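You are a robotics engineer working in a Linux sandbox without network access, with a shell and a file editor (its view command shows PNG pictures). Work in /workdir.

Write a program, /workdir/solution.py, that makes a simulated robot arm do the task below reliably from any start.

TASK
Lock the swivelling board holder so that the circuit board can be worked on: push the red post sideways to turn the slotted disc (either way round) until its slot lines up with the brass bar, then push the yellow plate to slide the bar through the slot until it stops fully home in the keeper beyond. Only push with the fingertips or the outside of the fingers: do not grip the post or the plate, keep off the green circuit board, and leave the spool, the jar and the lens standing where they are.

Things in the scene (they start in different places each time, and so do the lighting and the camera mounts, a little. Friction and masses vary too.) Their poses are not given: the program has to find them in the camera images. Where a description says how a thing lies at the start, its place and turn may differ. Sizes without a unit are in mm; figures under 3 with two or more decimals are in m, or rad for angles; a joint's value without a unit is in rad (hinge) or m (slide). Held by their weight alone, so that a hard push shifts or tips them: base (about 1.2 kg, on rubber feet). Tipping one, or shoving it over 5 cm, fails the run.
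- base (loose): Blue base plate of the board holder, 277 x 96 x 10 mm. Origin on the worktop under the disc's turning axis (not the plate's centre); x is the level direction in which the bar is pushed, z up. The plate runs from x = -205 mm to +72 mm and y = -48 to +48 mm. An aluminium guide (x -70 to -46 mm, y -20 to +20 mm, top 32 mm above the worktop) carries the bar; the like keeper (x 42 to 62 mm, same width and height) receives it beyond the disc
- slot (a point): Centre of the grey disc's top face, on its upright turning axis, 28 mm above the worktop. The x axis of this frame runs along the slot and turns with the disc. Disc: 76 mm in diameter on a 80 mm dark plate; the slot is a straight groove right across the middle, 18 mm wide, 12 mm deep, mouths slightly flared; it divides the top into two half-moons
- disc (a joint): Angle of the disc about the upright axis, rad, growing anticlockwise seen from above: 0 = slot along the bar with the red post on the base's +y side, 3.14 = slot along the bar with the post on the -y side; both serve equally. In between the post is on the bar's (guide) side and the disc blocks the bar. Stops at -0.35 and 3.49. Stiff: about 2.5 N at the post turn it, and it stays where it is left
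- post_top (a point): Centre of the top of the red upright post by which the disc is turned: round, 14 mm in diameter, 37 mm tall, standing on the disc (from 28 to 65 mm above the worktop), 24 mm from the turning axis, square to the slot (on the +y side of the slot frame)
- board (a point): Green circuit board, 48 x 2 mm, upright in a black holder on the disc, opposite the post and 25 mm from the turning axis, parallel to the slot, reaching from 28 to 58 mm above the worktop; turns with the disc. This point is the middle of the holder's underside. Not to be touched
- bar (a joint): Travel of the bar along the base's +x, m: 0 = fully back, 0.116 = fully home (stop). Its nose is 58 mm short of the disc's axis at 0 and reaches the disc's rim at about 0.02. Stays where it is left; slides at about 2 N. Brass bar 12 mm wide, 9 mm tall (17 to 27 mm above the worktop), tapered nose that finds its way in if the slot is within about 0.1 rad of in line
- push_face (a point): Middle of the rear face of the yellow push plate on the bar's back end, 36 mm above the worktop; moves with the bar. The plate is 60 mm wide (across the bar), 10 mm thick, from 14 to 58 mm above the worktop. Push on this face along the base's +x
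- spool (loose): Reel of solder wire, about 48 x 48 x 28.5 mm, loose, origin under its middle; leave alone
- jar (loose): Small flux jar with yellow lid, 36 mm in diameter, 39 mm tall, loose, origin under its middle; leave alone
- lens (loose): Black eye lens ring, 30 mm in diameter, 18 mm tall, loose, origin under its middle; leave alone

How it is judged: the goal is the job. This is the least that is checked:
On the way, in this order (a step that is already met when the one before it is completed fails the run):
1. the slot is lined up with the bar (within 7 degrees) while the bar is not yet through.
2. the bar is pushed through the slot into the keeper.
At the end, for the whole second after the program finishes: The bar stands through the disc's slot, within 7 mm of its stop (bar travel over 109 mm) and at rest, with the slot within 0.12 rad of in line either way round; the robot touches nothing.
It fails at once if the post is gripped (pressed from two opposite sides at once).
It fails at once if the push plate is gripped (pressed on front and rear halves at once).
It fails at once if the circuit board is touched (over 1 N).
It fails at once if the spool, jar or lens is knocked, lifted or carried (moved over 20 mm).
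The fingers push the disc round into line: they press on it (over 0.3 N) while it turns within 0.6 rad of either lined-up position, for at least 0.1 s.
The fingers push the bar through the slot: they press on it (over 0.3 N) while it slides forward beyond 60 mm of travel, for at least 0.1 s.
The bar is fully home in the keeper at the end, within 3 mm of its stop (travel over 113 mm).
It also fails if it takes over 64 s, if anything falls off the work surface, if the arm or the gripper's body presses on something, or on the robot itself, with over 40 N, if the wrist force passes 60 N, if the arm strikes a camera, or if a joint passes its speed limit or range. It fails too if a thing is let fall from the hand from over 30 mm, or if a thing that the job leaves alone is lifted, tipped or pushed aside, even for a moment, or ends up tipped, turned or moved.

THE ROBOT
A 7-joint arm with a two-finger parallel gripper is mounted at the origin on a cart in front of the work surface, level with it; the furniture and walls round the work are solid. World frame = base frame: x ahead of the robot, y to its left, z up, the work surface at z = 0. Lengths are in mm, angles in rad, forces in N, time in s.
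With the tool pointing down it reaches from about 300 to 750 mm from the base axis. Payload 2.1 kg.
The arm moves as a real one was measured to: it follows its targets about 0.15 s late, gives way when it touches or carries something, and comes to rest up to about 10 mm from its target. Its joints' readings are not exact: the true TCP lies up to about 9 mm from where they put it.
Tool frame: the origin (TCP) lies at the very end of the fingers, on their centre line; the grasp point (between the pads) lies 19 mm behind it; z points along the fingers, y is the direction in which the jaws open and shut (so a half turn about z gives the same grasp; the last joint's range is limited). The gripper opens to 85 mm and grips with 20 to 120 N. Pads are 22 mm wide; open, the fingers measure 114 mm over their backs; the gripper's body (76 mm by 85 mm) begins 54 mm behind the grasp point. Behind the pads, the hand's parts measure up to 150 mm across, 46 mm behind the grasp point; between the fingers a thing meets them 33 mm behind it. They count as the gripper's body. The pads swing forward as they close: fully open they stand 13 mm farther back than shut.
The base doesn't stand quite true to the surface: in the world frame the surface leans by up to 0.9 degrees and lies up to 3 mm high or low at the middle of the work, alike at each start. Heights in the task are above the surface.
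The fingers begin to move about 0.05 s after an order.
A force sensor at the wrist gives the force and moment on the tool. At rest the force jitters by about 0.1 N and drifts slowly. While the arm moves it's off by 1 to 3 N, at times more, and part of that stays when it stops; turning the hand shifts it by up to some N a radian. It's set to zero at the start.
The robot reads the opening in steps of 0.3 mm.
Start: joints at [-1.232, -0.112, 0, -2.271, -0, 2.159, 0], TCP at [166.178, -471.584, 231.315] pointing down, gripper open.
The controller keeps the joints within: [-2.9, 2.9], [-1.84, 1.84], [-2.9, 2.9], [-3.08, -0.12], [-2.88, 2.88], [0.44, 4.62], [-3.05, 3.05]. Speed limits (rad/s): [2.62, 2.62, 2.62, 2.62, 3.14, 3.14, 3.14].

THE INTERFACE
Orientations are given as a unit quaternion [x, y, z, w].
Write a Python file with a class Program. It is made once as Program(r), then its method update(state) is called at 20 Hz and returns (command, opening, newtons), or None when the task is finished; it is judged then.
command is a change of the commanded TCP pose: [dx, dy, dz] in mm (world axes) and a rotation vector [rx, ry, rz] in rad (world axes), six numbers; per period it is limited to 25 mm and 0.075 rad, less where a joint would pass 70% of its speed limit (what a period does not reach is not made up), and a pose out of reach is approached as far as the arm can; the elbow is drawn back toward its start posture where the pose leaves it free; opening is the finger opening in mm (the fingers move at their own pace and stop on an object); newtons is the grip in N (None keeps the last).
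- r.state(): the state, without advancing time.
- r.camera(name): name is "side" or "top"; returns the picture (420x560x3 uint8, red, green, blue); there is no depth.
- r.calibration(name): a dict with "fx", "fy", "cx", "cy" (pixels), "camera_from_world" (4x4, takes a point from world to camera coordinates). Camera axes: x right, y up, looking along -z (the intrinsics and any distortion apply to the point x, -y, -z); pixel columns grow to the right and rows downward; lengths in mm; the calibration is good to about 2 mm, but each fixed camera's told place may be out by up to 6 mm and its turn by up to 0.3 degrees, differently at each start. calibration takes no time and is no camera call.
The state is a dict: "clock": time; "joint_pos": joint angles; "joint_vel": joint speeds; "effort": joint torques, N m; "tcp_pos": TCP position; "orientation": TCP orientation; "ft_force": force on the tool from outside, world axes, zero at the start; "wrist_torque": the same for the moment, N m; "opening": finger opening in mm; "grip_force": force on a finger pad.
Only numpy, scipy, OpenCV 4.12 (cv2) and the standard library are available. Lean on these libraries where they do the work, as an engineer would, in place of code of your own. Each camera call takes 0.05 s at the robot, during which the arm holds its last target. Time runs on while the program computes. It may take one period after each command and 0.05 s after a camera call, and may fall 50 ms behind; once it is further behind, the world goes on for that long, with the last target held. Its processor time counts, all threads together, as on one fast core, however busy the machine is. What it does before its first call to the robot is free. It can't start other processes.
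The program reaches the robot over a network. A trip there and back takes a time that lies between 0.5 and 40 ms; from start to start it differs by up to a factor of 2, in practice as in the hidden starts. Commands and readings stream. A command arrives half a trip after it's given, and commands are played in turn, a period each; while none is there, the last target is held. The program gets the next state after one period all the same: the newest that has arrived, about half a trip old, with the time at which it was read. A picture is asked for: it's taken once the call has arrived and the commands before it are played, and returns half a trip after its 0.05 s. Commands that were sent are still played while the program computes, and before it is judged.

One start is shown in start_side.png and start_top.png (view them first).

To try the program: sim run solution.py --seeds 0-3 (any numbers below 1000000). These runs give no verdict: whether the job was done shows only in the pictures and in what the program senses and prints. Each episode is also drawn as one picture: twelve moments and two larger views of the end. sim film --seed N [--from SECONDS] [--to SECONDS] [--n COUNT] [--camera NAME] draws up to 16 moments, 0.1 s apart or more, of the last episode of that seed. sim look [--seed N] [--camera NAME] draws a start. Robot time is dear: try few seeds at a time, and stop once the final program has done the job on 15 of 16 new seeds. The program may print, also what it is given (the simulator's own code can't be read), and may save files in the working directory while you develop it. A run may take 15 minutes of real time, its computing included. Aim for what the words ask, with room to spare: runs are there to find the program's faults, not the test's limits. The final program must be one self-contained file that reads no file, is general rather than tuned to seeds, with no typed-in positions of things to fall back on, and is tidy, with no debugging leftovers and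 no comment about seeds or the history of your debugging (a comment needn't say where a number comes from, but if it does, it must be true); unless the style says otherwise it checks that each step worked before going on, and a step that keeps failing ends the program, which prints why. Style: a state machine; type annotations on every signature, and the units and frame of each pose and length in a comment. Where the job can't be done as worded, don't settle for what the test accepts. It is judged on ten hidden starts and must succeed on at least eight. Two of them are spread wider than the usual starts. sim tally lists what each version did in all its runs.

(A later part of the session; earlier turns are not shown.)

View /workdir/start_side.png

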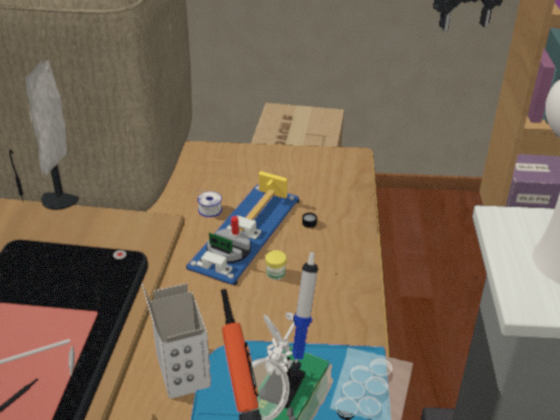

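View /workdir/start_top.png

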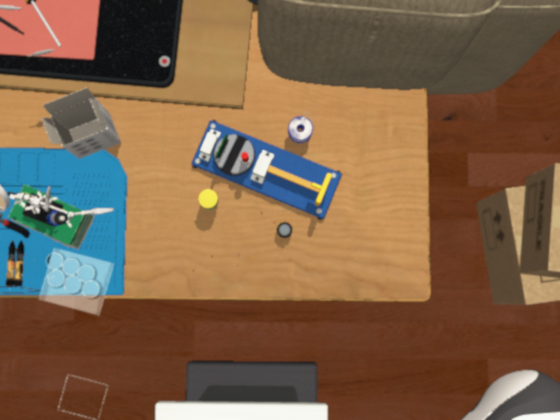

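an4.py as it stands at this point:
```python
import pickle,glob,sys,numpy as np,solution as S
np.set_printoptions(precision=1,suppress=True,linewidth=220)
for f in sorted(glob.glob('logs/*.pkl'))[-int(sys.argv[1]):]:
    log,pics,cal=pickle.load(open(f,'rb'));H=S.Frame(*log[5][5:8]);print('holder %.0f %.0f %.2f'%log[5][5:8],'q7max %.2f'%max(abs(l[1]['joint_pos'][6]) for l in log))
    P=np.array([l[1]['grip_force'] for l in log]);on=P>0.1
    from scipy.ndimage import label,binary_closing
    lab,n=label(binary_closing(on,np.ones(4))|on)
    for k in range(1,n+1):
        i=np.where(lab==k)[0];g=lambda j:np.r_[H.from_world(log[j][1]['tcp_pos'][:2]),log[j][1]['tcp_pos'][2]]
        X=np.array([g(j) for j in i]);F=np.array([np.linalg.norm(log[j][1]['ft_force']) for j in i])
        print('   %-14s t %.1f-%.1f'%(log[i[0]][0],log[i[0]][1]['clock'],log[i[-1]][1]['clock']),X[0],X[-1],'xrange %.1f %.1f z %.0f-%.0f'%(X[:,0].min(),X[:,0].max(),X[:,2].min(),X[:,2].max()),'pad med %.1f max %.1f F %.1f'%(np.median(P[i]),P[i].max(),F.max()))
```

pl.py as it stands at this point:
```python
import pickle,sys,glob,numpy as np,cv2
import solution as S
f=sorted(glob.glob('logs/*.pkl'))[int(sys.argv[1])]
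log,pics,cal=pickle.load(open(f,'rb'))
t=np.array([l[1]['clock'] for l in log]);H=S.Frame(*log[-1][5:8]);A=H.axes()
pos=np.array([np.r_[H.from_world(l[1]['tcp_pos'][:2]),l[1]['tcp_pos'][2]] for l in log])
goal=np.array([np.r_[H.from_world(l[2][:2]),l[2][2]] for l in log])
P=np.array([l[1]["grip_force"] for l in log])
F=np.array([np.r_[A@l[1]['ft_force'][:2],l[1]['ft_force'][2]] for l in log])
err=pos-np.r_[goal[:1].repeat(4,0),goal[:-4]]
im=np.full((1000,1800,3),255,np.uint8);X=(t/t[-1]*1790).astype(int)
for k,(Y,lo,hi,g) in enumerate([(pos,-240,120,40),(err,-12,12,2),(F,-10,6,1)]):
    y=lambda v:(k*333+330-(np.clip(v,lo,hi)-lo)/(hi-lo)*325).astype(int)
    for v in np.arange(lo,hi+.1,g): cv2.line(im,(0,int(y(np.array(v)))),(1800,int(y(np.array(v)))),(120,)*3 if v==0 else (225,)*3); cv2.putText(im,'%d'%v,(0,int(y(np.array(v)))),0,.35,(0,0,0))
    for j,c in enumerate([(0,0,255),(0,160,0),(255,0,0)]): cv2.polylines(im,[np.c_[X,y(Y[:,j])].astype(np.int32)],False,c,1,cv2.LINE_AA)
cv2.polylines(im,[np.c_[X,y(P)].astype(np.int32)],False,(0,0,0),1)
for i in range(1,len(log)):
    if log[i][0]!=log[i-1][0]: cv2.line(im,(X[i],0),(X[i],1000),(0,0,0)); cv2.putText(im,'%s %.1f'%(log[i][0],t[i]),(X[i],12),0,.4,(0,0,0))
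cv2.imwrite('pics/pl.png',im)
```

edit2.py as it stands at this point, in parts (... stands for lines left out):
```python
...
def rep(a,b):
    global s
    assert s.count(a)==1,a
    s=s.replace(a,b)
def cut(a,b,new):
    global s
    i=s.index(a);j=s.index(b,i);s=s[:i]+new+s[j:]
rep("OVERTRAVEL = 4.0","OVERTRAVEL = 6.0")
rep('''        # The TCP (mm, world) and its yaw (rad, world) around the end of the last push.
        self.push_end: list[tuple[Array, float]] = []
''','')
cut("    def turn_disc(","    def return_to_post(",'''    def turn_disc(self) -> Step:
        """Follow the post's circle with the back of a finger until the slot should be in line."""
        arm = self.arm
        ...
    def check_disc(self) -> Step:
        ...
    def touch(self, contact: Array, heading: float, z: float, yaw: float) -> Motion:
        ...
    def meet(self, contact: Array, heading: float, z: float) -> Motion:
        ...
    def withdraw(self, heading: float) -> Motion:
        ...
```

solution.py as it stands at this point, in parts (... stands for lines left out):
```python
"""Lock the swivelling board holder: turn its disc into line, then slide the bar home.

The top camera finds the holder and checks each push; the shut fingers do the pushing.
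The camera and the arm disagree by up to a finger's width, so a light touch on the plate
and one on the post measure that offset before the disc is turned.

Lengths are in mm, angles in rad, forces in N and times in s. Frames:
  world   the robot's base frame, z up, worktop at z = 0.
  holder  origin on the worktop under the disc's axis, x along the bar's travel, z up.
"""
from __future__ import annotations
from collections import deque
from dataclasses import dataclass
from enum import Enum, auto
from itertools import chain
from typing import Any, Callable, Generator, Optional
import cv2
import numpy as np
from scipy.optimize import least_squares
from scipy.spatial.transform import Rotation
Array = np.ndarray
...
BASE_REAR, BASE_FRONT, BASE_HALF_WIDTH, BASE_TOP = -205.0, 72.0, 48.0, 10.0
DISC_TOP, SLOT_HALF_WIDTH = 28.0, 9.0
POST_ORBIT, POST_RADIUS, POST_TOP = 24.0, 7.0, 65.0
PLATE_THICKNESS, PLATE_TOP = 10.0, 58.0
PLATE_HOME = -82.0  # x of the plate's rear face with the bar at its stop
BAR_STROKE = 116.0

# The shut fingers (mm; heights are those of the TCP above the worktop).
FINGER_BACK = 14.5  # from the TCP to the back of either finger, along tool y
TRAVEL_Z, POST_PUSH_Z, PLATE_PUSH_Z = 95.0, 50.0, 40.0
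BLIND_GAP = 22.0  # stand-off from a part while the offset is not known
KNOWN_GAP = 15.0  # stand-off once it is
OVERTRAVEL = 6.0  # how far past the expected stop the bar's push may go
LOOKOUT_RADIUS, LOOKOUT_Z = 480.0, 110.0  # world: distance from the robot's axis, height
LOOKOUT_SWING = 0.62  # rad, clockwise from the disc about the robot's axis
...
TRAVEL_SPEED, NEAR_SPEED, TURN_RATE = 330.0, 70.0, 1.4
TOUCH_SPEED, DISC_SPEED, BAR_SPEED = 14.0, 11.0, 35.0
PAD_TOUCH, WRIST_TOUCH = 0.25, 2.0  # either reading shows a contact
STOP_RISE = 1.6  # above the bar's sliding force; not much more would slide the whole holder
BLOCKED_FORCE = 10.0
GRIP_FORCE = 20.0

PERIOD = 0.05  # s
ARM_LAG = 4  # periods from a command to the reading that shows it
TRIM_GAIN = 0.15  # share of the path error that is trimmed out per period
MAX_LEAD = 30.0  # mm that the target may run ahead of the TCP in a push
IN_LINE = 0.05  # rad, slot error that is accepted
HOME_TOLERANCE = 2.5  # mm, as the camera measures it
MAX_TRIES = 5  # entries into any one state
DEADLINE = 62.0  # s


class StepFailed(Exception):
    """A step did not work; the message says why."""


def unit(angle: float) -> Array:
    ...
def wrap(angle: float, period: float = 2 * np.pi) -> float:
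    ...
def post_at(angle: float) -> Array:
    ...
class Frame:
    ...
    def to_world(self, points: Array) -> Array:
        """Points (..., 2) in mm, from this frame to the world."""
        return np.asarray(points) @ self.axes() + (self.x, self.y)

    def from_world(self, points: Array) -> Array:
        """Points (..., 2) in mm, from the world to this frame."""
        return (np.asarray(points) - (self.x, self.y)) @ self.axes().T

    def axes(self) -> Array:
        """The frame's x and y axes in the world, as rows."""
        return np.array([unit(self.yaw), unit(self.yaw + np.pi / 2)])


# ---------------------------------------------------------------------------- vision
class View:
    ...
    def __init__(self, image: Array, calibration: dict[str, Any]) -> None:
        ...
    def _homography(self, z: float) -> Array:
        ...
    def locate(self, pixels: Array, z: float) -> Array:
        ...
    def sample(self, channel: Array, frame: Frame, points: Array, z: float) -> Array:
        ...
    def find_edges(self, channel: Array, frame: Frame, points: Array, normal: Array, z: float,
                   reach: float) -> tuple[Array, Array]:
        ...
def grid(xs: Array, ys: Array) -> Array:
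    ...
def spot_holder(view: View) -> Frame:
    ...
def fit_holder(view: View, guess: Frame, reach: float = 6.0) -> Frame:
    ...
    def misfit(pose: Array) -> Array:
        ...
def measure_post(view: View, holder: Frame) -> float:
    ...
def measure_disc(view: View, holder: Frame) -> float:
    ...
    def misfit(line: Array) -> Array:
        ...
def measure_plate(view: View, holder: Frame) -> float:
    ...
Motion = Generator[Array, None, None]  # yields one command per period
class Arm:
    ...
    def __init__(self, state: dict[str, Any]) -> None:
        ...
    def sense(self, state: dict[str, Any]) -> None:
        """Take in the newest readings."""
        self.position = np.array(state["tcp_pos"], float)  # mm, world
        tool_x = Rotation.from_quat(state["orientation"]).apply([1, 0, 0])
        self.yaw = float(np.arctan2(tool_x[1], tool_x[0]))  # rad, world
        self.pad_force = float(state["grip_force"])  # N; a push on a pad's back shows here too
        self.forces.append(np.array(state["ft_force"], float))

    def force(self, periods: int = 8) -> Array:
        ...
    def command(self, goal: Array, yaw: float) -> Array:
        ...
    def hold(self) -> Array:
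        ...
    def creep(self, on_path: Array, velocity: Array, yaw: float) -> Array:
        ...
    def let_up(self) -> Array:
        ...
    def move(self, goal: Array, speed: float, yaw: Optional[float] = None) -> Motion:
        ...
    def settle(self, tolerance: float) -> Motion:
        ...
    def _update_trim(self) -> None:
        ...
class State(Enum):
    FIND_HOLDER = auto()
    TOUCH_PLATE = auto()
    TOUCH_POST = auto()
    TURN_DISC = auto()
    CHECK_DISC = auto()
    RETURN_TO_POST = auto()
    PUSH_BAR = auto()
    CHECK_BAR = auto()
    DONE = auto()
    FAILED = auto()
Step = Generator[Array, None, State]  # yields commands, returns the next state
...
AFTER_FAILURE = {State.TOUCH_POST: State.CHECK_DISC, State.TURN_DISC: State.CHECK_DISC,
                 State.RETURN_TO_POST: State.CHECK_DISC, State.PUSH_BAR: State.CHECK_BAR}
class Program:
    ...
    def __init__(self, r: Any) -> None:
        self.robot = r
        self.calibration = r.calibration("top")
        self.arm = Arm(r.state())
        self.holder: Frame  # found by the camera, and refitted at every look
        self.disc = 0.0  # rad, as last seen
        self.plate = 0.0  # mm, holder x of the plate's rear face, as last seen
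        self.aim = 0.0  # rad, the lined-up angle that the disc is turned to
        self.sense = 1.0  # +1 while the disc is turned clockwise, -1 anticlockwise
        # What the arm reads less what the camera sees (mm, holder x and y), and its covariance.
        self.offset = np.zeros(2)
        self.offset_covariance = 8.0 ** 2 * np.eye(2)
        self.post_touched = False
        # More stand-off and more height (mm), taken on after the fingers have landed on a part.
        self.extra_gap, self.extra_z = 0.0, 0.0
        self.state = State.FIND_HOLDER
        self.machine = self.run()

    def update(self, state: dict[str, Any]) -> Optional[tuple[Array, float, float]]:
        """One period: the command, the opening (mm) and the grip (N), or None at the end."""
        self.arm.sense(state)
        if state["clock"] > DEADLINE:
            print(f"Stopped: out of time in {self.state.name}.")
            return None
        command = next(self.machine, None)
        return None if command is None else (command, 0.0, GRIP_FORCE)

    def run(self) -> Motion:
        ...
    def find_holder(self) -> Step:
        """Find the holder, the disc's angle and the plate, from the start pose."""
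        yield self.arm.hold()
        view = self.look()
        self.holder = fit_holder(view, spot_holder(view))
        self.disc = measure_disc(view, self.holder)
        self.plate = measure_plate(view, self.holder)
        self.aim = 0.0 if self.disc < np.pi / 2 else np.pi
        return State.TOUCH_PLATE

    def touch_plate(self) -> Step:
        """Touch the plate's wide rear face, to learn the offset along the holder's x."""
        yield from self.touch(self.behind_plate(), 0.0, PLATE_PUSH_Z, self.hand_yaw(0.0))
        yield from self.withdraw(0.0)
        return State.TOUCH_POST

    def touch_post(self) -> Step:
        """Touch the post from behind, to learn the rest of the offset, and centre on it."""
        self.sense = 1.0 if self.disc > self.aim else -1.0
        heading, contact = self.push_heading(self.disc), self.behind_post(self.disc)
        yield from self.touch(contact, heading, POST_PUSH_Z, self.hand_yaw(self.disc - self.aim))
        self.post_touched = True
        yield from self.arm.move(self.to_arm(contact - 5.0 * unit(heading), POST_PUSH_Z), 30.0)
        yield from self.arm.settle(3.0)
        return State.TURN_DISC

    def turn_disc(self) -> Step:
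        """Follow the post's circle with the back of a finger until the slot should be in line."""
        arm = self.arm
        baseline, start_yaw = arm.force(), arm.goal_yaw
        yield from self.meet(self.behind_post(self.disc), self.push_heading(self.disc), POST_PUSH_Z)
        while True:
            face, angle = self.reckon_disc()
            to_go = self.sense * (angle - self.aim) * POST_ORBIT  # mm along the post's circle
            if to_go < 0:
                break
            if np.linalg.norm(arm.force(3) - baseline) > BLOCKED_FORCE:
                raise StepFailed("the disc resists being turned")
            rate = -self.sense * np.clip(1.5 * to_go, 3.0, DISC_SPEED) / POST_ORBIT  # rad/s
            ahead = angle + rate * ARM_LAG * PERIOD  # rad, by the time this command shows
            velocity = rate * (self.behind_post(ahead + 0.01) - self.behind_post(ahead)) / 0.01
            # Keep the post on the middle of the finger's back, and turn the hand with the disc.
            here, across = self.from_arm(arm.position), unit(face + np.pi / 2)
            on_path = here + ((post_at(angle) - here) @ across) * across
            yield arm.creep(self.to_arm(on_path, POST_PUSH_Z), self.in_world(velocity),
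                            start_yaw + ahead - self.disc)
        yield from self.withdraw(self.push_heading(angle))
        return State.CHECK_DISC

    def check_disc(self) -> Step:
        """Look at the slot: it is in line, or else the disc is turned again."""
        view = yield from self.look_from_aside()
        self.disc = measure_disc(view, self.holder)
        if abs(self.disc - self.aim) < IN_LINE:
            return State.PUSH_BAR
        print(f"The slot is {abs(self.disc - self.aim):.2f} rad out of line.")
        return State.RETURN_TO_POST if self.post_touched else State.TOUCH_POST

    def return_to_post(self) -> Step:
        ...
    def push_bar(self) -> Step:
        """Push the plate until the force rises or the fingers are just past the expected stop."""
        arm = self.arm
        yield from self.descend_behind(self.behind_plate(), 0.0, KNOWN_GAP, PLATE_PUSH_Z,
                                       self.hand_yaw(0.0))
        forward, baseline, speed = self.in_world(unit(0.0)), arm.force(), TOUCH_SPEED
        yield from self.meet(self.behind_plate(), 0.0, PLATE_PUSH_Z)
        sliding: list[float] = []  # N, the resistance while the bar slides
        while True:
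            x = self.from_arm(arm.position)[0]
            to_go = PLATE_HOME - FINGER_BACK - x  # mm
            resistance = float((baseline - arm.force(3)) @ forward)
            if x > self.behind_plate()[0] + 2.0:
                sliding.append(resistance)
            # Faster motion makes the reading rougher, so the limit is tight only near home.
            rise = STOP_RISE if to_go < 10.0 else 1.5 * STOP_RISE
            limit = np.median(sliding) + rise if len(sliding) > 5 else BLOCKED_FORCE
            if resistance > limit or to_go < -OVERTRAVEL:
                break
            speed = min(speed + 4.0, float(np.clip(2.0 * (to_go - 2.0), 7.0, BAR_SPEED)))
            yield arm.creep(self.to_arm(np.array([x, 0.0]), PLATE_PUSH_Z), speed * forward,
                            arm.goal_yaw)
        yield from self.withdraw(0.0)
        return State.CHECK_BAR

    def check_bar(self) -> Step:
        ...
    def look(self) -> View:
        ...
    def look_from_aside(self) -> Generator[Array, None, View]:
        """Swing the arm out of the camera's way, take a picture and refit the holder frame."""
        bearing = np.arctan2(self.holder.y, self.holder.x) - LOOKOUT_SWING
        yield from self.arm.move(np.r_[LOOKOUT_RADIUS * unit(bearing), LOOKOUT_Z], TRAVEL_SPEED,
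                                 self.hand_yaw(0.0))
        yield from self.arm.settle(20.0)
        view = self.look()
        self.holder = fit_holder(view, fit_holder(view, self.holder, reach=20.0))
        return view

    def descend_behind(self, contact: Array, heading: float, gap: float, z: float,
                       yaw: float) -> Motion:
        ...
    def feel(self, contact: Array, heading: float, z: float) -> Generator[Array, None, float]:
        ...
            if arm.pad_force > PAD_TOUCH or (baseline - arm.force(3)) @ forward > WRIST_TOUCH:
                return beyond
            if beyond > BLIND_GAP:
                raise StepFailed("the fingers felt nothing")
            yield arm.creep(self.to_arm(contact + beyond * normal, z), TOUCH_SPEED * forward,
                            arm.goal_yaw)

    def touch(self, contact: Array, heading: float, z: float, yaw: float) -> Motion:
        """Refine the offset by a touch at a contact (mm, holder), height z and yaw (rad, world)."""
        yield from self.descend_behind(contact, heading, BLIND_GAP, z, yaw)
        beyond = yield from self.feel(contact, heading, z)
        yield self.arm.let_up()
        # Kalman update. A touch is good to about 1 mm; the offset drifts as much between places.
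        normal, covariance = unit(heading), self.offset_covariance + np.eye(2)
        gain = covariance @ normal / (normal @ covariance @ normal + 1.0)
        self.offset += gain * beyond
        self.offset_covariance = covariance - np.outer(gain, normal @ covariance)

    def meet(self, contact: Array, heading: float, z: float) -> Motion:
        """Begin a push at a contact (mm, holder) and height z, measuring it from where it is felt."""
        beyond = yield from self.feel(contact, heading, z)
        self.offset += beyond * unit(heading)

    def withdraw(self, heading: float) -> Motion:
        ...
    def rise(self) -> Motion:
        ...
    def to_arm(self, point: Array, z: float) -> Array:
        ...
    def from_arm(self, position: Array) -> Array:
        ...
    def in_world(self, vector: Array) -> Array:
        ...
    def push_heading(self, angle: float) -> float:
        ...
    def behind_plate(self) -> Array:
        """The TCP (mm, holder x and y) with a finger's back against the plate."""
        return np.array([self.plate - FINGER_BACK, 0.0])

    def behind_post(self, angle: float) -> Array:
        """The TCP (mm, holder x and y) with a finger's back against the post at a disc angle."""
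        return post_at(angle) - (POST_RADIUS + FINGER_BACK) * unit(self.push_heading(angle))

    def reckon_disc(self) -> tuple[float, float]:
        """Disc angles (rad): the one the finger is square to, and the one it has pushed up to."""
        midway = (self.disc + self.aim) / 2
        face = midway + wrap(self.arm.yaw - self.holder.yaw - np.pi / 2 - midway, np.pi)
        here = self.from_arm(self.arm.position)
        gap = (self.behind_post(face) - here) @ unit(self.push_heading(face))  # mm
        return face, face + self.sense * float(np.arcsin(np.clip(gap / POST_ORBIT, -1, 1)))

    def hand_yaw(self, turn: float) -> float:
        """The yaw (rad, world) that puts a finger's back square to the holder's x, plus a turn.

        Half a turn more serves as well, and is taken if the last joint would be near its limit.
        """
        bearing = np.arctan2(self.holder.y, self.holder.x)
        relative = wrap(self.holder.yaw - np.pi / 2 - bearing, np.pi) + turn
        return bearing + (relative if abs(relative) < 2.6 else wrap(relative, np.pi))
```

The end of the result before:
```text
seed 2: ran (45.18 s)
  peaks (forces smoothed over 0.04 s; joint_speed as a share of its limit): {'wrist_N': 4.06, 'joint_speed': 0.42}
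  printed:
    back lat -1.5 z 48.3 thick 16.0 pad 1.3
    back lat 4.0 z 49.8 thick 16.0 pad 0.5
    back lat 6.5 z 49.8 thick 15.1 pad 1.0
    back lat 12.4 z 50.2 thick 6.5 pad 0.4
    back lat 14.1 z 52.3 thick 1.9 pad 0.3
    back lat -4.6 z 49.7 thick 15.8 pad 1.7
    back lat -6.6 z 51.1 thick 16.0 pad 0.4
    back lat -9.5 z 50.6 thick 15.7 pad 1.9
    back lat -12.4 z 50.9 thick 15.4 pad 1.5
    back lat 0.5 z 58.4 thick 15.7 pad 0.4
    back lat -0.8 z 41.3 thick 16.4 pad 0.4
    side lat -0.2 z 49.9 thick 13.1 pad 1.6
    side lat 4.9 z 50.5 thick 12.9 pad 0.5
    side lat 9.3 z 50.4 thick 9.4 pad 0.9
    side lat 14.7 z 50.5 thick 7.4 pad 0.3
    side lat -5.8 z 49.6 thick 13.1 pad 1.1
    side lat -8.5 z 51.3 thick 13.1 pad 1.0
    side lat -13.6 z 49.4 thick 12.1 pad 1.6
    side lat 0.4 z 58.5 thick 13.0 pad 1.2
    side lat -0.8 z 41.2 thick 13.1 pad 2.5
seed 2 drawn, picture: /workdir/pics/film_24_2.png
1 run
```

```bash
cd /workdir; cat > edit3.py <<'E'
exec(open('edit2.py').read().split('rep("OVERTRAVEL')[0])
rep('''        # What the arm reads less what the camera sees (mm, holder x and y), and its covariance.
        self.offset = np.zeros(2)
        self.offset_covariance = 8.0 ** 2 * np.eye(2)
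        self.post_touched = False
''','''        self.offset = np.zeros(2)  # mm, holder x and y: what the arm reads less what the camera sees
''')
cut("    def touch_plate(","    def turn_disc(",'''    def touch_plate(self) -> Step:
        """Touch the plate's wide rear face, to learn the offset along the holder's x."""
        contact = self.behind_plate()
        yield from self.descend_behind(contact, 0.0, BLIND_GAP, PLATE_PUSH_Z, self.hand_yaw(0.0))
        yield from self.meet(contact, 0.0, PLATE_PUSH_Z)
        yield from self.withdraw(0.0)
        return State.TOUCH_POST

    def touch_post(self) -> Step:
        """Touch the post from behind, to learn the rest of the offset.

        A finger's back is narrow and a glancing touch comes late, so the finger is centred and
        the touch repeated until the post is felt where it is expected.
        """
        self.sense = 1.0 if self.disc > self.aim else -1.0
        heading, contact = self.push_heading(self.disc), self.behind_post(self.disc)
        normal = unit(heading)
        # A touch's error is shared out between x and y by how uncertain each still is.
        share = OFFSET_SPREAD ** 2 * normal / (OFFSET_SPREAD ** 2 @ normal ** 2)
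        yield from self.descend_behind(contact, heading, BLIND_GAP, POST_PUSH_Z,
                                       self.hand_yaw(self.disc - self.aim))
        for _ in range(MAX_TRIES):
            beyond = yield from self.feel(contact, heading, POST_PUSH_Z)
            self.offset += beyond * share
            if abs(beyond) < TOUCH_AGREEMENT:
                return State.TURN_DISC
            yield self.arm.let_up()
            yield from self.arm.move(self.arm.goal - 6.0 * self.in_world(normal), NEAR_SPEED)
            yield from self.arm.move(self.to_arm(contact - 7.0 * normal, POST_PUSH_Z), NEAR_SPEED)
            yield from self.arm.settle(3.0)
        raise StepFailed("the touches on the post do not agree")

''')
rep('''        if abs(self.disc - self.aim) < IN_LINE:
            return State.PUSH_BAR
        print(f"The slot is {abs(self.disc - self.aim):.2f} rad out of line.")
        return State.RETURN_TO_POST if self.post_touched else State.TOUCH_POST
''','''        error = abs(self.disc - self.aim)  # rad
        if error < (IN_LINE if self.clock < LAST_CORRECTION else NOSE_FINDS_WAY):
            return State.PUSH_BAR
        print(f"The slot is {error:.2f} rad out of line.")
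        return State.RETURN_TO_POST if error < SMALL_TURN else State.TOUCH_POST
''')
cut("    def touch(self","    def meet(","")
rep('"""Begin a push at a contact (mm, holder) and height z, measuring it from where it is felt."""','"""Creep up to a contact (mm, holder) at height z, and correct the offset along the way in."""')
rep('''        self.arm.sense(state)
        if state["clock"] > DEADLINE:''','''        self.arm.sense(state)
        self.clock = state["clock"]
        if self.clock > DEADLINE:''')
rep('''        self.holder: Frame ''','''        self.clock = 0.0  # s
        self.holder: Frame ''')
rep('''IN_LINE = 0.05  # rad, slot error that is accepted
''','''OFFSET_SPREAD = np.array([1.5, 6.0])  # mm, holder x and y, once the plate has been touched
TOUCH_AGREEMENT = 1.5  # mm
IN_LINE = 0.05  # rad, slot error that is accepted
NOSE_FINDS_WAY = 0.085  # rad, slot error that is accepted once time is short
SMALL_TURN = 0.45  # rad; for less than this the post is not felt for afresh
''')
rep('DEADLINE = 62.0  # s','LAST_CORRECTION, DEADLINE = 42.0, 62.0  # s')
rep("and one on the post measure","and more on the post measure")
open('solution.py','w').write(s)
E
python3 edit3.py
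sed -i 's/OVERTRAVEL=-3 if s.m==0 else 6/OVERTRAVEL=6/' stress.txt
cat solution.py wrap.txt stress.txt > dbg2.py; sim run dbg2.py --seeds 5; python3 an4.py 1
sed -i 's/(9,9)/(-9,-16)/; s/s.sense\*0.17/0/' stress.txt; cat solution.py wrap.txt stress.txt > dbg2.py; sim run dbg2.py --seeds 5; python3 an4.py 1
```

```text
seed 5: ran (52.51 s)
  peaks (forces smoothed over 0.04 s; joint_speed as a share of its limit): {'wrist_N': 2.58, 'joint_speed': 0.29}
  printed:
      0.0 TOUCH_PLATE    disc 0.704 aim 0.00 plate -193.4 off [9. 9.] holder 531.3 -17.4 1.089 
      6.4 TOUCH_POST     disc 0.704 aim 0.00 plate -193.4 off [0.5 9. ] holder 531.3 -17.4 1.089 
     10.7 TURN_DISC      disc 0.704 aim -0.17 plate -193.4 off [0.3 6.9] holder 531.3 -17.4 1.089 
     14.1 CHECK_DISC     disc 0.704 aim 0.00 plate -193.4 off [0.3 6.9] holder 531.3 -17.4 1.089 
    The slot is 0.38 rad out of line.
     15.6 RETURN_TO_POST disc 0.380 aim 0.00 plate -193.4 off [0.3 6.9] holder 531.1 -17.7 1.089 
     18.3 TURN_DISC      disc 0.380 aim 0.00 plate -193.4 off [0.3 6.9] holder 531.1 -17.7 1.089 
     22.6 CHECK_DISC     disc 0.380 aim 0.00 plate -193.4 off [0.9 7.1] holder 531.1 -17.7 1.089 
    The slot is 0.38 rad out of line.
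     24.1 RETURN_TO_POST disc 0.380 aim 0.00 plate -193.4 off [0.9 7.1] holder 531.0 -17.8 1.089 
     26.8 TURN_DISC      disc 0.380 aim 0.00 plate -193.4 off [0.9 7.1] holder 531.0 -17.8 1.089 
     31.0 CHECK_DISC     disc 0.380 aim 0.00 plate -193.4 off [0.8 7.1] holder 531.0 -17.8 1.089 
    The slot is 0.38 rad out of line.
     32.5 RETURN_TO_POST disc 0.380 aim 0.00 plate -193.4 off [0.8 7.1] holder 531.0 -17.7 1.089 
     35.2 TURN_DISC      disc 0.380 aim 0.00 plate -193.4 off [0.8 7.1] holder 531.0 -17.7 1.089 
     39.3 CHECK_DISC     disc 0.380 aim 0.00 plate -193.4 off [4.7 8.7] holder 531.0 -17.7 1.089 
    The slot is 0.30 rad out of line.
     40.8 RETURN_TO_POST disc 0.304 aim 0.00 plate -193.4 off [4.7 8.7] holder 531.1 -17.7 1.089 
     43.6 TURN_DISC      disc 0.304 aim 0.00 plate -193.4 off [4.7 8.7] holder 531.1 -17.7 1.089 
     47.0 CHECK_DISC     disc 0.304 aim 0.00 plate -193.4 off [2.2 7.9] holder 531.1 -17.7 1.089 
    The slot is 0.30 rad out of line.
     48.5 RETURN_TO_POST disc 0.298 aim 0.00 plate -193.4 off [2.2 7.9] holder 531.0 -17.7 1.089 
    Stopped: no way past TURN_DISC in 5 tries.
     51.2 FAILED         disc 0.298 aim 0.00 plate -193.4 off [2.2 7.9] holder 531.0 -17.7 1.089 
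seed 5 drawn, picture: /workdir/pics/film_25_5.png
1 run
holder 531 -17 1.09 q7max 0.59
   TOUCH_PLATE    t 5.1-5.2 [-207.4    8.    38.5] [-207.3    8.    38.4] xrange -207.4 -207.2 z 38-38 pad med 0.8 max 1.0 F 1.9
   TOUCH_POST     t 10.7-13.0 [-33.5  12.8  50.3] [-16.2  33.2  50. ] xrange -33.5 -16.2 z 50-50 pad med 0.9 max 1.1 F 4.3
   TURN_DISC      t 19.6-19.8 [-28.4  20.1  48.3] [-26.8  22.5  50. ] xrange -28.4 -26.8 z 48-50 pad med 0.1 max 0.3 F 1.4
   TURN_DISC      t 28.0-28.2 [-28.1  20.4  48.4] [-26.8  22.3  49.9] xrange -28.1 -26.8 z 48-50 pad med 0.2 max 0.3 F 1.9
   TURN_DISC      t 36.5-36.5 [-28.   20.3  48.4] [-28.   20.3  48.4] xrange -28.0 -28.0 z 48-48 pad med 0.2 max 0.2 F 1.5
   TURN_DISC      t 36.8-38.2 [-24.6  23.   50.7] [-17.   31.8  49.2] xrange -24.6 -17.0 z 49-51 pad med 0.8 max 1.2 F 3.9
   TURN_DISC      t 44.5-45.6 [-25.8  22.3  47.8] [-19.8  28.5  50.4] xrange -25.8 -19.8 z 48-50 pad med 0.3 max 1.0 F 3.7
seed 5: ran (31.6 s)
  peaks (forces smoothed over 0.04 s; joint_speed as a share of its limit): {'wrist_N': 5.52, 'joint_speed': 0.22}
  printed:
      0.0 TOUCH_PLATE    disc 0.704 aim 0.00 plate -193.4 off [ -9. -16.] holder 531.3 -17.4 1.089 
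      7.7 TOUCH_POST     disc 0.704 aim 0.00 plate -193.4 off [  0.5 -16. ] holder 531.3 -17.4 1.089 
     14.5 TURN_DISC      disc 0.704 aim 0.00 plate -193.4 off [ 1.3 -5.1] holder 531.3 -17.4 1.089 
     18.3 CHECK_DISC     disc 0.704 aim 0.00 plate -193.4 off [ 1.3 -5.1] holder 531.3 -17.4 1.089 
     19.8 PUSH_BAR       disc 0.037 aim 0.00 plate -193.4 off [ 1.3 -5.1] holder 531.0 -17.8 1.089 
     29.1 CHECK_BAR      disc 0.037 aim 0.00 plate -193.4 off [ 1.2 -5.1] holder 531.0 -17.8 1.089 
    The bar is home.
     30.2 DONE           disc 0.037 aim 0.00 plate -82.4 off [ 1.2 -5.1] holder 531.1 -17.7 1.089 
seed 5 drawn, picture: /workdir/pics/film_26_5.png
1 run
holder 531 -17 1.09 q7max 0.42
   TOUCH_PLATE    t 6.4-6.5 [-207.6  -15.4   40.3] [-207.3  -15.4   40.3] xrange -207.6 -207.3 z 40-40 pad med 0.7 max 1.0 F 2.4
   TOUCH_POST     t 12.8-12.9 [-25.3  -6.6  49.9] [-25.4  -6.5  49.9] xrange -25.4 -25.3 z 50-50 pad med 0.7 max 1.4 F 3.2
   TURN_DISC      t 14.5-17.1 [-31.3   0.1  50.3] [-19.9  18.8  50. ] xrange -31.5 -19.9 z 50-51 pad med 1.6 max 1.6 F 6.0
   PUSH_BAR       t 23.3-28.0 [-207.2   -6.7   38.8] [-94.6  -6.4  40. ] xrange -207.2 -94.3 z 39-43 pad med 1.1 max 2.5 F 6.3
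```

```bash
cd /workdir; cat > edit4.py <<'E'
exec(open('edit2.py').read().split('rep("OVERTRAVEL')[0])
rep("FINGER_BACK = 14.5  # from the TCP to the back of either finger, along tool y","FINGER_SIDE = 11.0  # from the TCP to the side that pushes, along tool x")
s=s.replace("FINGER_BACK","FINGER_SIDE")
rep("a push on a pad's back shows here too","a push on a pad's side shows here too")
rep("A finger's back is narrow and a glancing touch comes late, so the finger is centred and\n        the touch repeated","The fingers' side is narrow and a glancing touch comes late, so they are centred and\n        the touch repeated")
rep("with the back of a finger until","with the fingers' side until")
rep("middle of the finger's back","middle of the fingers' side")
s=s.replace("with a finger's back against","with the fingers' side against")
rep("the one the finger is square to, and the one it has pushed up to","the one the fingers are square to, and the one they have reached")
rep("self.arm.yaw - self.holder.yaw - np.pi / 2 - midway","self.arm.yaw - self.holder.yaw - midway")
s=s[:s.index("    def hand_yaw(")].rstrip()+"\n"
s=s.replace("self.hand_yaw(self.disc - self.aim)","self.hand_yaw + self.disc - self.aim").replace("self.hand_yaw(0.0)","self.hand_yaw")
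rep('''        return State.TOUCH_PLATE
''','''        # Either side of the fingers serves: take the one that keeps the last joint nearer mid-range.
        midway = self.holder.yaw + (self.disc - self.aim) / 2
        self.hand_yaw = self.holder.yaw + wrap(midway - self.bearing(), np.pi) - (midway - self.bearing())
        return State.TOUCH_PLATE
'''.replace('''midway = self.holder.yaw + (self.disc - self.aim) / 2
        self.hand_yaw = self.holder.yaw + wrap(midway - self.bearing(), np.pi) - (midway - self.bearing())''',
'''midway = self.holder.yaw + (self.disc - self.aim) / 2 - self.holder.bearing()
        self.hand_yaw = self.holder.yaw - np.pi * round(midway / np.pi)'''))
rep('''        self.sense = 1.0  # +1''','''        self.hand_yaw = 0.0  # rad, world: the yaw at which the fingers push along the holder's x
        self.sense = 1.0  # +1''')
rep('''    def axes(self)''','''    def bearing(self) -> float:
        """The direction (rad, world) of the frame's origin from the robot's axis."""
        return float(np.arctan2(self.y, self.x))

    def axes(self)''')
cut("        bearing = np.arctan2(self.holder.y, self.holder.x) - LOOK","        yield from self.arm.settle(20",'''        bearing = self.holder.bearing() - LOOKOUT_SWING
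        yaw = min(self.hand_yaw, bearing + WRIST_RANGE)
        yield from self.arm.move(np.r_[LOOKOUT_RADIUS * unit(bearing), LOOKOUT_Z], TRAVEL_SPEED, yaw)
''')
rep("\n# Speeds","WRIST_RANGE = 2.5  # rad either way that is asked of the last joint\n\n# Speeds")
open('solution.py','w').write(s)
E
python3 edit4.py; sed -i 's/FINGER_BACK/FINGER_SIDE/' wrap.txt
sed -i 's/(-9,-16)/(9,10)/; s/s.aim-=0/s.aim-=s.sense*0.17/' stress.txt; cat stress.txt | head -12; cat solution.py wrap.txt stress.txt > dbg2.py; sim run dbg2.py --seeds 5; python3 an4.py 1; python3 pl.py -1
```

View /workdir/pics/pl.png

```text
_Q=Program
class Program(_Q):
    # forced faults: extra 9 mm offset error each way, overshoot on the first turn, first bar push cut short
    def __init__(s,r):
        super().__init__(r); s.offset+=(9,10); s.n=0; s.m=0
    def turn_disc(s):
        aim=s.aim
        if s.n==0: s.aim-=s.sense*0.17
        s.n+=1
        out=yield from super().turn_disc(); s.aim=aim; return out
    def push_bar(s):
        global OVERTRAVEL
seed 5: ran (32.2 s)
  peaks (forces smoothed over 0.04 s; joint_speed as a share of its limit): {'wrist_N': 5.44, 'joint_speed': 0.29}
  printed:
      0.0 TOUCH_PLATE    disc 0.704 aim 0.00 plate -193.4 off [ 9. 10.] holder 531.3 -17.4 1.089 
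      7.1 TOUCH_POST     disc 0.704 aim 0.00 plate -193.4 off [-0.2 10. ] holder 531.3 -17.4 1.089 
     14.0 TURN_DISC      disc 0.704 aim -0.17 plate -193.4 off [-1.2 -3.4] holder 531.3 -17.4 1.089 
     18.8 CHECK_DISC     disc 0.704 aim 0.00 plate -193.4 off [-1.2 -3.4] holder 531.3 -17.4 1.089 
     20.3 PUSH_BAR       disc -0.029 aim 0.00 plate -193.4 off [-1.2 -3.4] holder 531.0 -17.8 1.089 
     29.7 CHECK_BAR      disc -0.029 aim 0.00 plate -193.4 off [ 0.3 -3.4] holder 531.0 -17.8 1.089 
    The bar is home.
     30.8 DONE           disc -0.029 aim 0.00 plate -82.3 off [ 0.3 -3.4] holder 531.0 -17.7 1.089 
seed 5 drawn, picture: /workdir/pics/film_27_5.png
1 run
holder 531 -17 1.09 q7max 1.87
   TOUCH_PLATE    t 5.7-5.8 [-204.6    9.4   38.5] [-204.4    9.3   38.5] xrange -204.6 -204.4 z 39-39 pad med 0.9 max 1.2 F 3.9
   TOUCH_POST     t 11.1-11.2 [-34.3  14.   50.8] [-34.6  13.9  50.8] xrange -34.6 -34.3 z 51-51 pad med 0.6 max 1.2 F 4.2
   TOUCH_POST     t 12.6-12.7 [-32.5   5.8  49. ] [-32.5   5.8  49. ] xrange -32.6 -32.5 z 49-49 pad med 0.7 max 1.6 F 4.3
   TURN_DISC      t 14.0-17.6 [-30.4   3.2  50.9] [-14.7  23.6  49.5] xrange -30.5 -14.7 z 47-51 pad med 1.3 max 1.6 F 6.8
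   PUSH_BAR       t 23.9-28.6 [-204.6   -4.9   38.8] [-91.8  -4.6  40.1] xrange -204.6 -91.6 z 39-43 pad med 1.1 max 2.5 F 7.4
```

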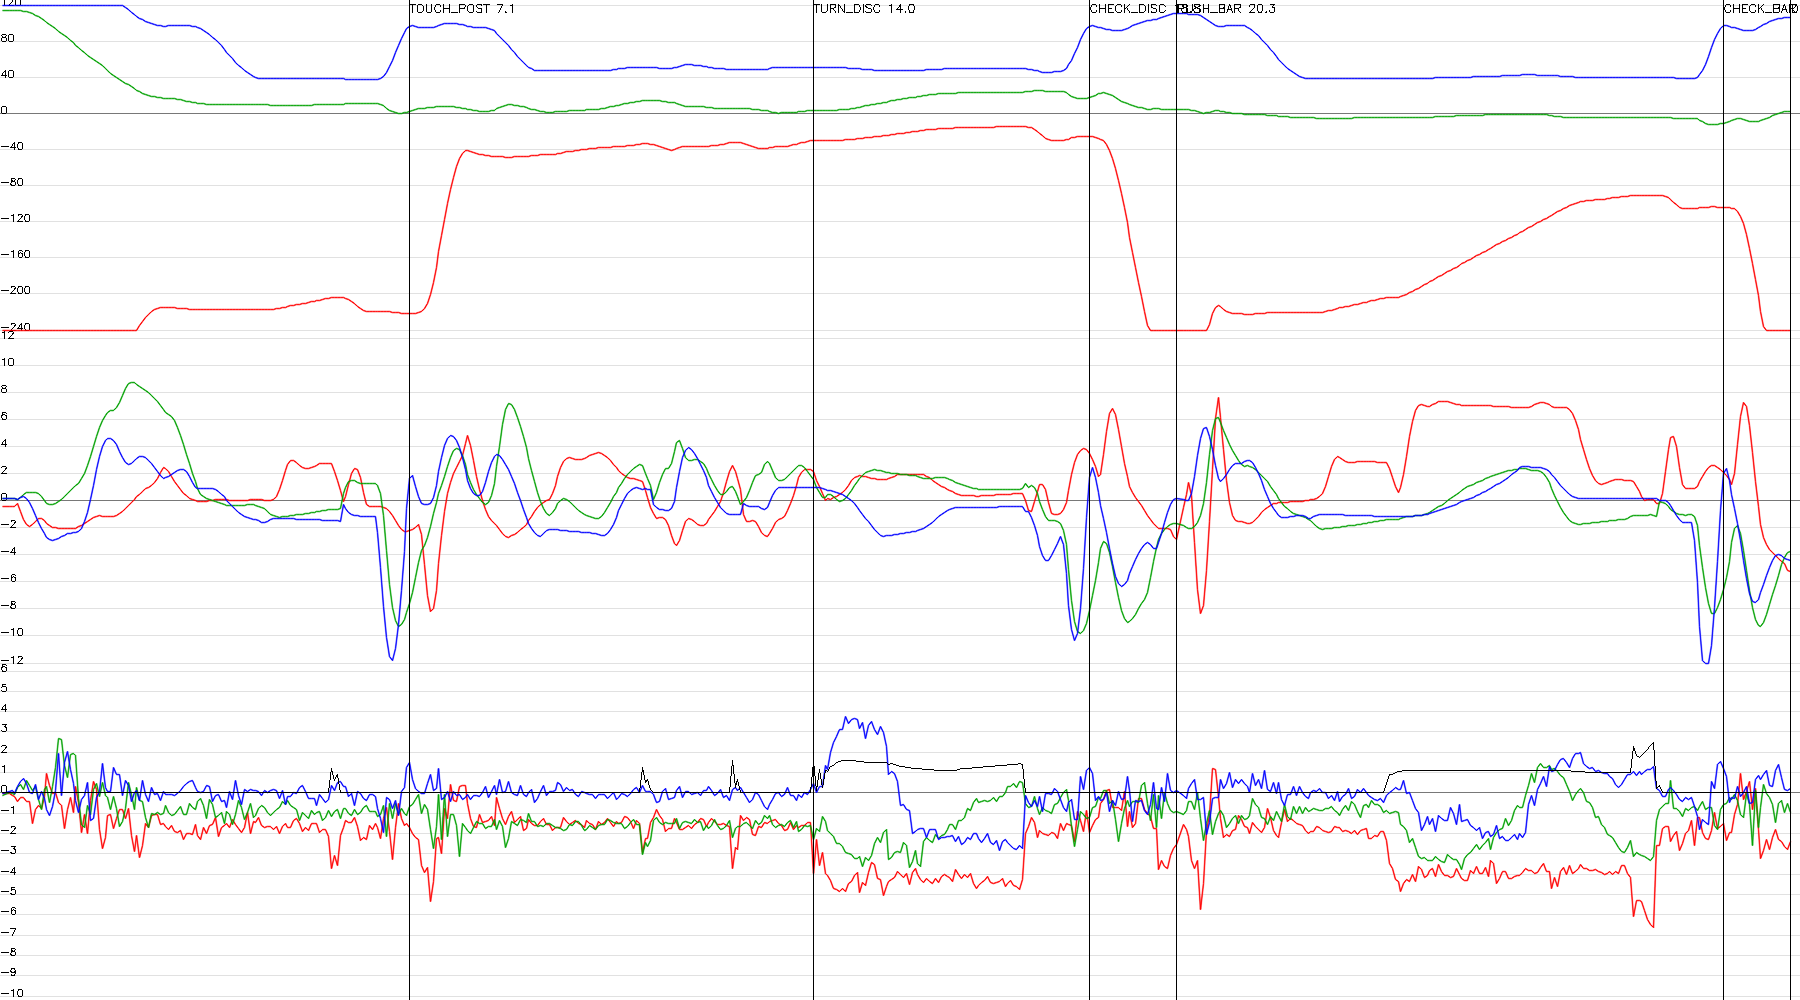

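```bash
cd /workdir; sed -i 's/(9,10)/(0,0)/; s/s.sense\*0.17/s.sense*0.27/' stress.txt; cat solution.py wrap.txt stress.txt > dbg2.py; sim run dbg2.py --seeds 6; python3 an4.py 1
```

```bash
cd /workdir; mkdir -p looks; for s in $(seq 100 159); do f=$(sim look --seed $s --camera top | awk '{print $2}'); mv $f looks/$s.png; done
cat > tl.py <<'E'
import pickle,glob,cv2,numpy as np,solution as S
cal=pickle.load(open('data/seed3.pkl','rb'))['top_cal'];o=[]
for f in sorted(glob.glob('looks/*.png')):
    im=cv2.imread(f)[...,::-1].copy();o.append(cv2.resize(im[70:340,90:450,::-1],None,fx=.5,fy=.5,interpolation=cv2.INTER_AREA))
    try:
        v=S.View(im,cal);h=S.fit_holder(v,S.spot_holder(v));a=S.measure_post(v,h);b=S.measure_disc(v,h)
        print(f,'%.0f %.0f %.2f disc %.2f diff %.3f plate %.1f'%(h.x,h.y,h.yaw,b,b-a,S.measure_plate(v,h)))
    except S.StepFailed as e: print(f,'FAIL',e)
cv2.imwrite('pics/f.png',np.vstack([np.hstack(o[i:i+10]) for i in range(0,60,10)]))
E
python3 tl.py
```

View /workdir/pics/f.png

```text
seed 6: ran (41.38 s)
  peaks (forces smoothed over 0.04 s; joint_speed as a share of its limit): {'wrist_N': 4.88, 'joint_speed': 0.54}
  printed:
      0.0 TOUCH_PLATE    disc 2.516 aim 3.14 plate -190.6 off [0. 0.] holder 562.3 31.1 0.917 
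      7.7 TOUCH_POST     disc 2.516 aim 3.14 plate -190.6 off [3. 0.] holder 562.3 31.1 0.917 
     14.1 TURN_DISC      disc 2.516 aim 3.41 plate -190.6 off [ 3.5 -5.6] holder 562.3 31.1 0.917 
     18.9 CHECK_DISC     disc 2.516 aim 3.14 plate -190.6 off [ 3.5 -5.6] holder 562.3 31.1 0.917 
    The slot is 0.24 rad out of line.
     20.5 RETURN_TO_POST disc 3.379 aim 3.14 plate -190.6 off [ 3.5 -5.6] holder 562.2 31.1 0.918 
     23.6 TURN_DISC      disc 3.379 aim 3.14 plate -190.6 off [ 3.5 -5.6] holder 562.2 31.1 0.918 
     27.7 CHECK_DISC     disc 3.379 aim 3.14 plate -190.6 off [ 4.1 -5.4] holder 562.2 31.1 0.918 
     29.5 PUSH_BAR       disc 3.139 aim 3.14 plate -190.6 off [ 4.1 -5.4] holder 562.1 31.0 0.917 
     38.8 CHECK_BAR      disc 3.139 aim 3.14 plate -190.6 off [ 3.4 -5.4] holder 562.1 31.0 0.917 
    The bar is home.
     40.0 DONE           disc 3.139 aim 3.14 plate -83.5 off [ 3.4 -5.4] holder 562.5 31.4 0.917 
seed 6 drawn, picture: /workdir/pics/film_28_6.png
1 run
holder 562 31 0.92 q7max 1.45
   TOUCH_PLATE    t 6.4-6.5 [-198.6    0.2   40.2] [-198.4    0.1   40.1] xrange -198.6 -198.4 z 40-40 pad med 0.9 max 1.0 F 5.0
   TOUCH_POST     t 11.8-12.0 [-23.1 -11.3  49.8] [-23.1 -11.4  49.8] xrange -23.1 -22.9 z 50-50 pad med 1.0 max 1.4 F 5.1
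   TOUCH_POST     t 14.0-17.8 [-24.9 -14.   53.9] [ -7.1 -34.1  49.9] xrange -24.9 -7.0 z 48-54 pad med 1.2 max 1.6 F 7.0
   TURN_DISC      t 25.0-26.6 [ 27.4 -25.   50.5] [ 21.9 -29.6  50.4] xrange 21.7 27.4 z 50-51 pad med 1.3 max 1.5 F 2.7
   PUSH_BAR       t 33.2-37.6 [-198.5   -5.8   40.3] [-89.   -5.7  39.9] xrange -198.5 -88.8 z 40-41 pad med 1.1 max 2.2 F 7.3
```

```text
looks/100.png 532 28 1.12 disc 2.49 diff -0.035 plate -192.1
looks/101.png 536 24 1.17 disc 1.17 diff -0.081 plate -187.0
looks/102.png 573 -83 1.13 disc 1.93 diff -0.008 plate -192.1
looks/103.png 594 -72 1.01 disc 2.27 diff -0.051 plate -196.2
looks/104.png 601 50 0.83 disc 1.33 diff 0.013 plate -188.9
looks/105.png 586 -4 1.20 disc 1.37 diff -0.027 plate -196.3
looks/106.png 567 -121 0.69 disc 2.47 diff -0.082 plate -196.4
looks/107.png 553 -40 1.49 disc 1.55 diff -0.088 plate -195.3
looks/108.png 574 -13 1.28 disc 1.06 diff -0.039 plate -198.7
looks/109.png 586 66 0.81 disc 1.77 diff -0.104 plate -196.3
looks/110.png 508 127 1.63 disc 1.06 diff -0.087 plate -187.8
looks/111.png 481 -25 1.58 disc 2.09 diff -0.012 plate -199.4
looks/112.png 598 -52 0.61 disc 0.75 diff 0.039 plate -190.2
looks/113.png 528 110 1.68 disc 1.50 diff 0.026 plate -186.7
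looks/114.png 525 -12 1.64 disc 1.78 diff -0.021 plate -191.7
looks/115.png 558 -46 1.48 disc 0.60 diff -0.020 plate -196.4
looks/116.png 502 54 1.84 disc 1.59 diff -0.023 plate -193.8
looks/117.png 556 -134 1.09 disc 1.60 diff 0.012 plate -193.4
looks/118.png 580 1 0.95 disc 1.63 diff -0.059 plate -197.0
looks/119.png 592 -30 1.22 disc 2.07 diff -0.049 plate -197.1
looks/120.png 545 -68 1.54 disc 1.72 diff 0.013 plate -192.3
looks/121.png 536 17 0.92 disc 1.75 diff -0.071 plate -188.0
looks/122.png 539 106 1.07 disc 2.20 diff -0.068 plate -194.1
looks/123.png 598 -97 0.62 disc 0.94 diff -0.054 plate -189.2
looks/124.png 538 -10 1.17 disc 1.87 diff -0.081 plate -186.1
looks/125.png 587 -50 0.58 disc 0.80 diff 0.024 plate -188.9
looks/126.png 572 61 1.88 disc 0.84 diff -0.046 plate -200.6
looks/127.png 563 0 1.38 disc 1.22 diff 0.017 plate -191.8
looks/128.png 529 14 1.48 disc 0.76 diff -0.032 plate -193.1
looks/129.png 542 -78 1.26 disc 2.11 diff -0.055 plate -191.1
looks/130.png 591 85 1.25 disc 2.07 diff 0.004 plate -194.1
looks/131.png 591 109 1.36 disc 0.76 diff -0.058 plate -185.5
looks/132.png 543 85 1.29 disc 2.22 diff 0.037 plate -192.1
looks/133.png 510 -4 1.30 disc 1.76 diff -0.045 plate -195.2
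looks/134.png 569 -61 1.17 disc 1.19 diff -0.002 plate -189.3
looks/135.png 495 31 1.76 disc 1.04 diff -0.021 plate -193.5
looks/136.png 538 49 1.28 disc 2.22 diff 0.005 plate -191.4
looks/137.png 581 20 1.16 disc 1.51 diff -0.043 plate -193.9
looks/138.png 506 -9 1.23 disc 2.28 diff -0.019 plate -191.9
looks/139.png 521 -78 0.92 disc 2.44 diff -0.056 plate -195.6
looks/140.png 524 27 1.14 disc 1.78 diff -0.018 plate -193.6
looks/141.png 479 97 1.32 disc 1.64 diff -0.090 plate -192.3
looks/142.png 523 67 1.92 disc 2.10 diff -0.028 plate -190.1
looks/143.png 507 103 1.37 disc 1.97 diff 0.021 plate -186.6
looks/144.png 593 -3 1.18 disc 1.17 diff -0.040 plate -197.8
looks/145.png 573 110 0.83 disc 2.31 diff -0.019 plate -190.9
looks/146.png 528 -75 0.95 disc 2.35 diff -0.037 plate -193.2
looks/147.png 554 73 1.47 disc 2.11 diff -0.028 plate -197.2
looks/148.png 551 -28 0.93 disc 1.35 diff -0.001 plate -185.5
looks/149.png 582 18 1.08 disc 1.49 diff -0.034 plate -196.4
looks/150.png 581 89 0.98 disc 1.93 diff -0.049 plate -188.0
looks/151.png 506 117 1.61 disc 1.52 diff 0.010 plate -193.0
looks/152.png 534 96 1.65 disc 1.65 diff -0.005 plate -191.3
looks/153.png 578 28 1.66 disc 1.34 diff -0.072 plate -188.3
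looks/154.png 540 104 1.31 disc 2.36 diff 0.002 plate -198.2
looks/155.png 573 2 1.52 disc 1.08 diff -0.016 plate -191.6
looks/156.png 531 -101 0.65 disc 1.09 diff -0.042 plate -187.7
looks/157.png 563 41 0.61 disc 1.24 diff -0.078 plate -187.0
looks/158.png 467 60 1.23 disc 2.04 diff -0.049 plate -186.4
looks/159.png 524 -22 1.39 disc 2.52 diff -0.058 plate -191.7
```

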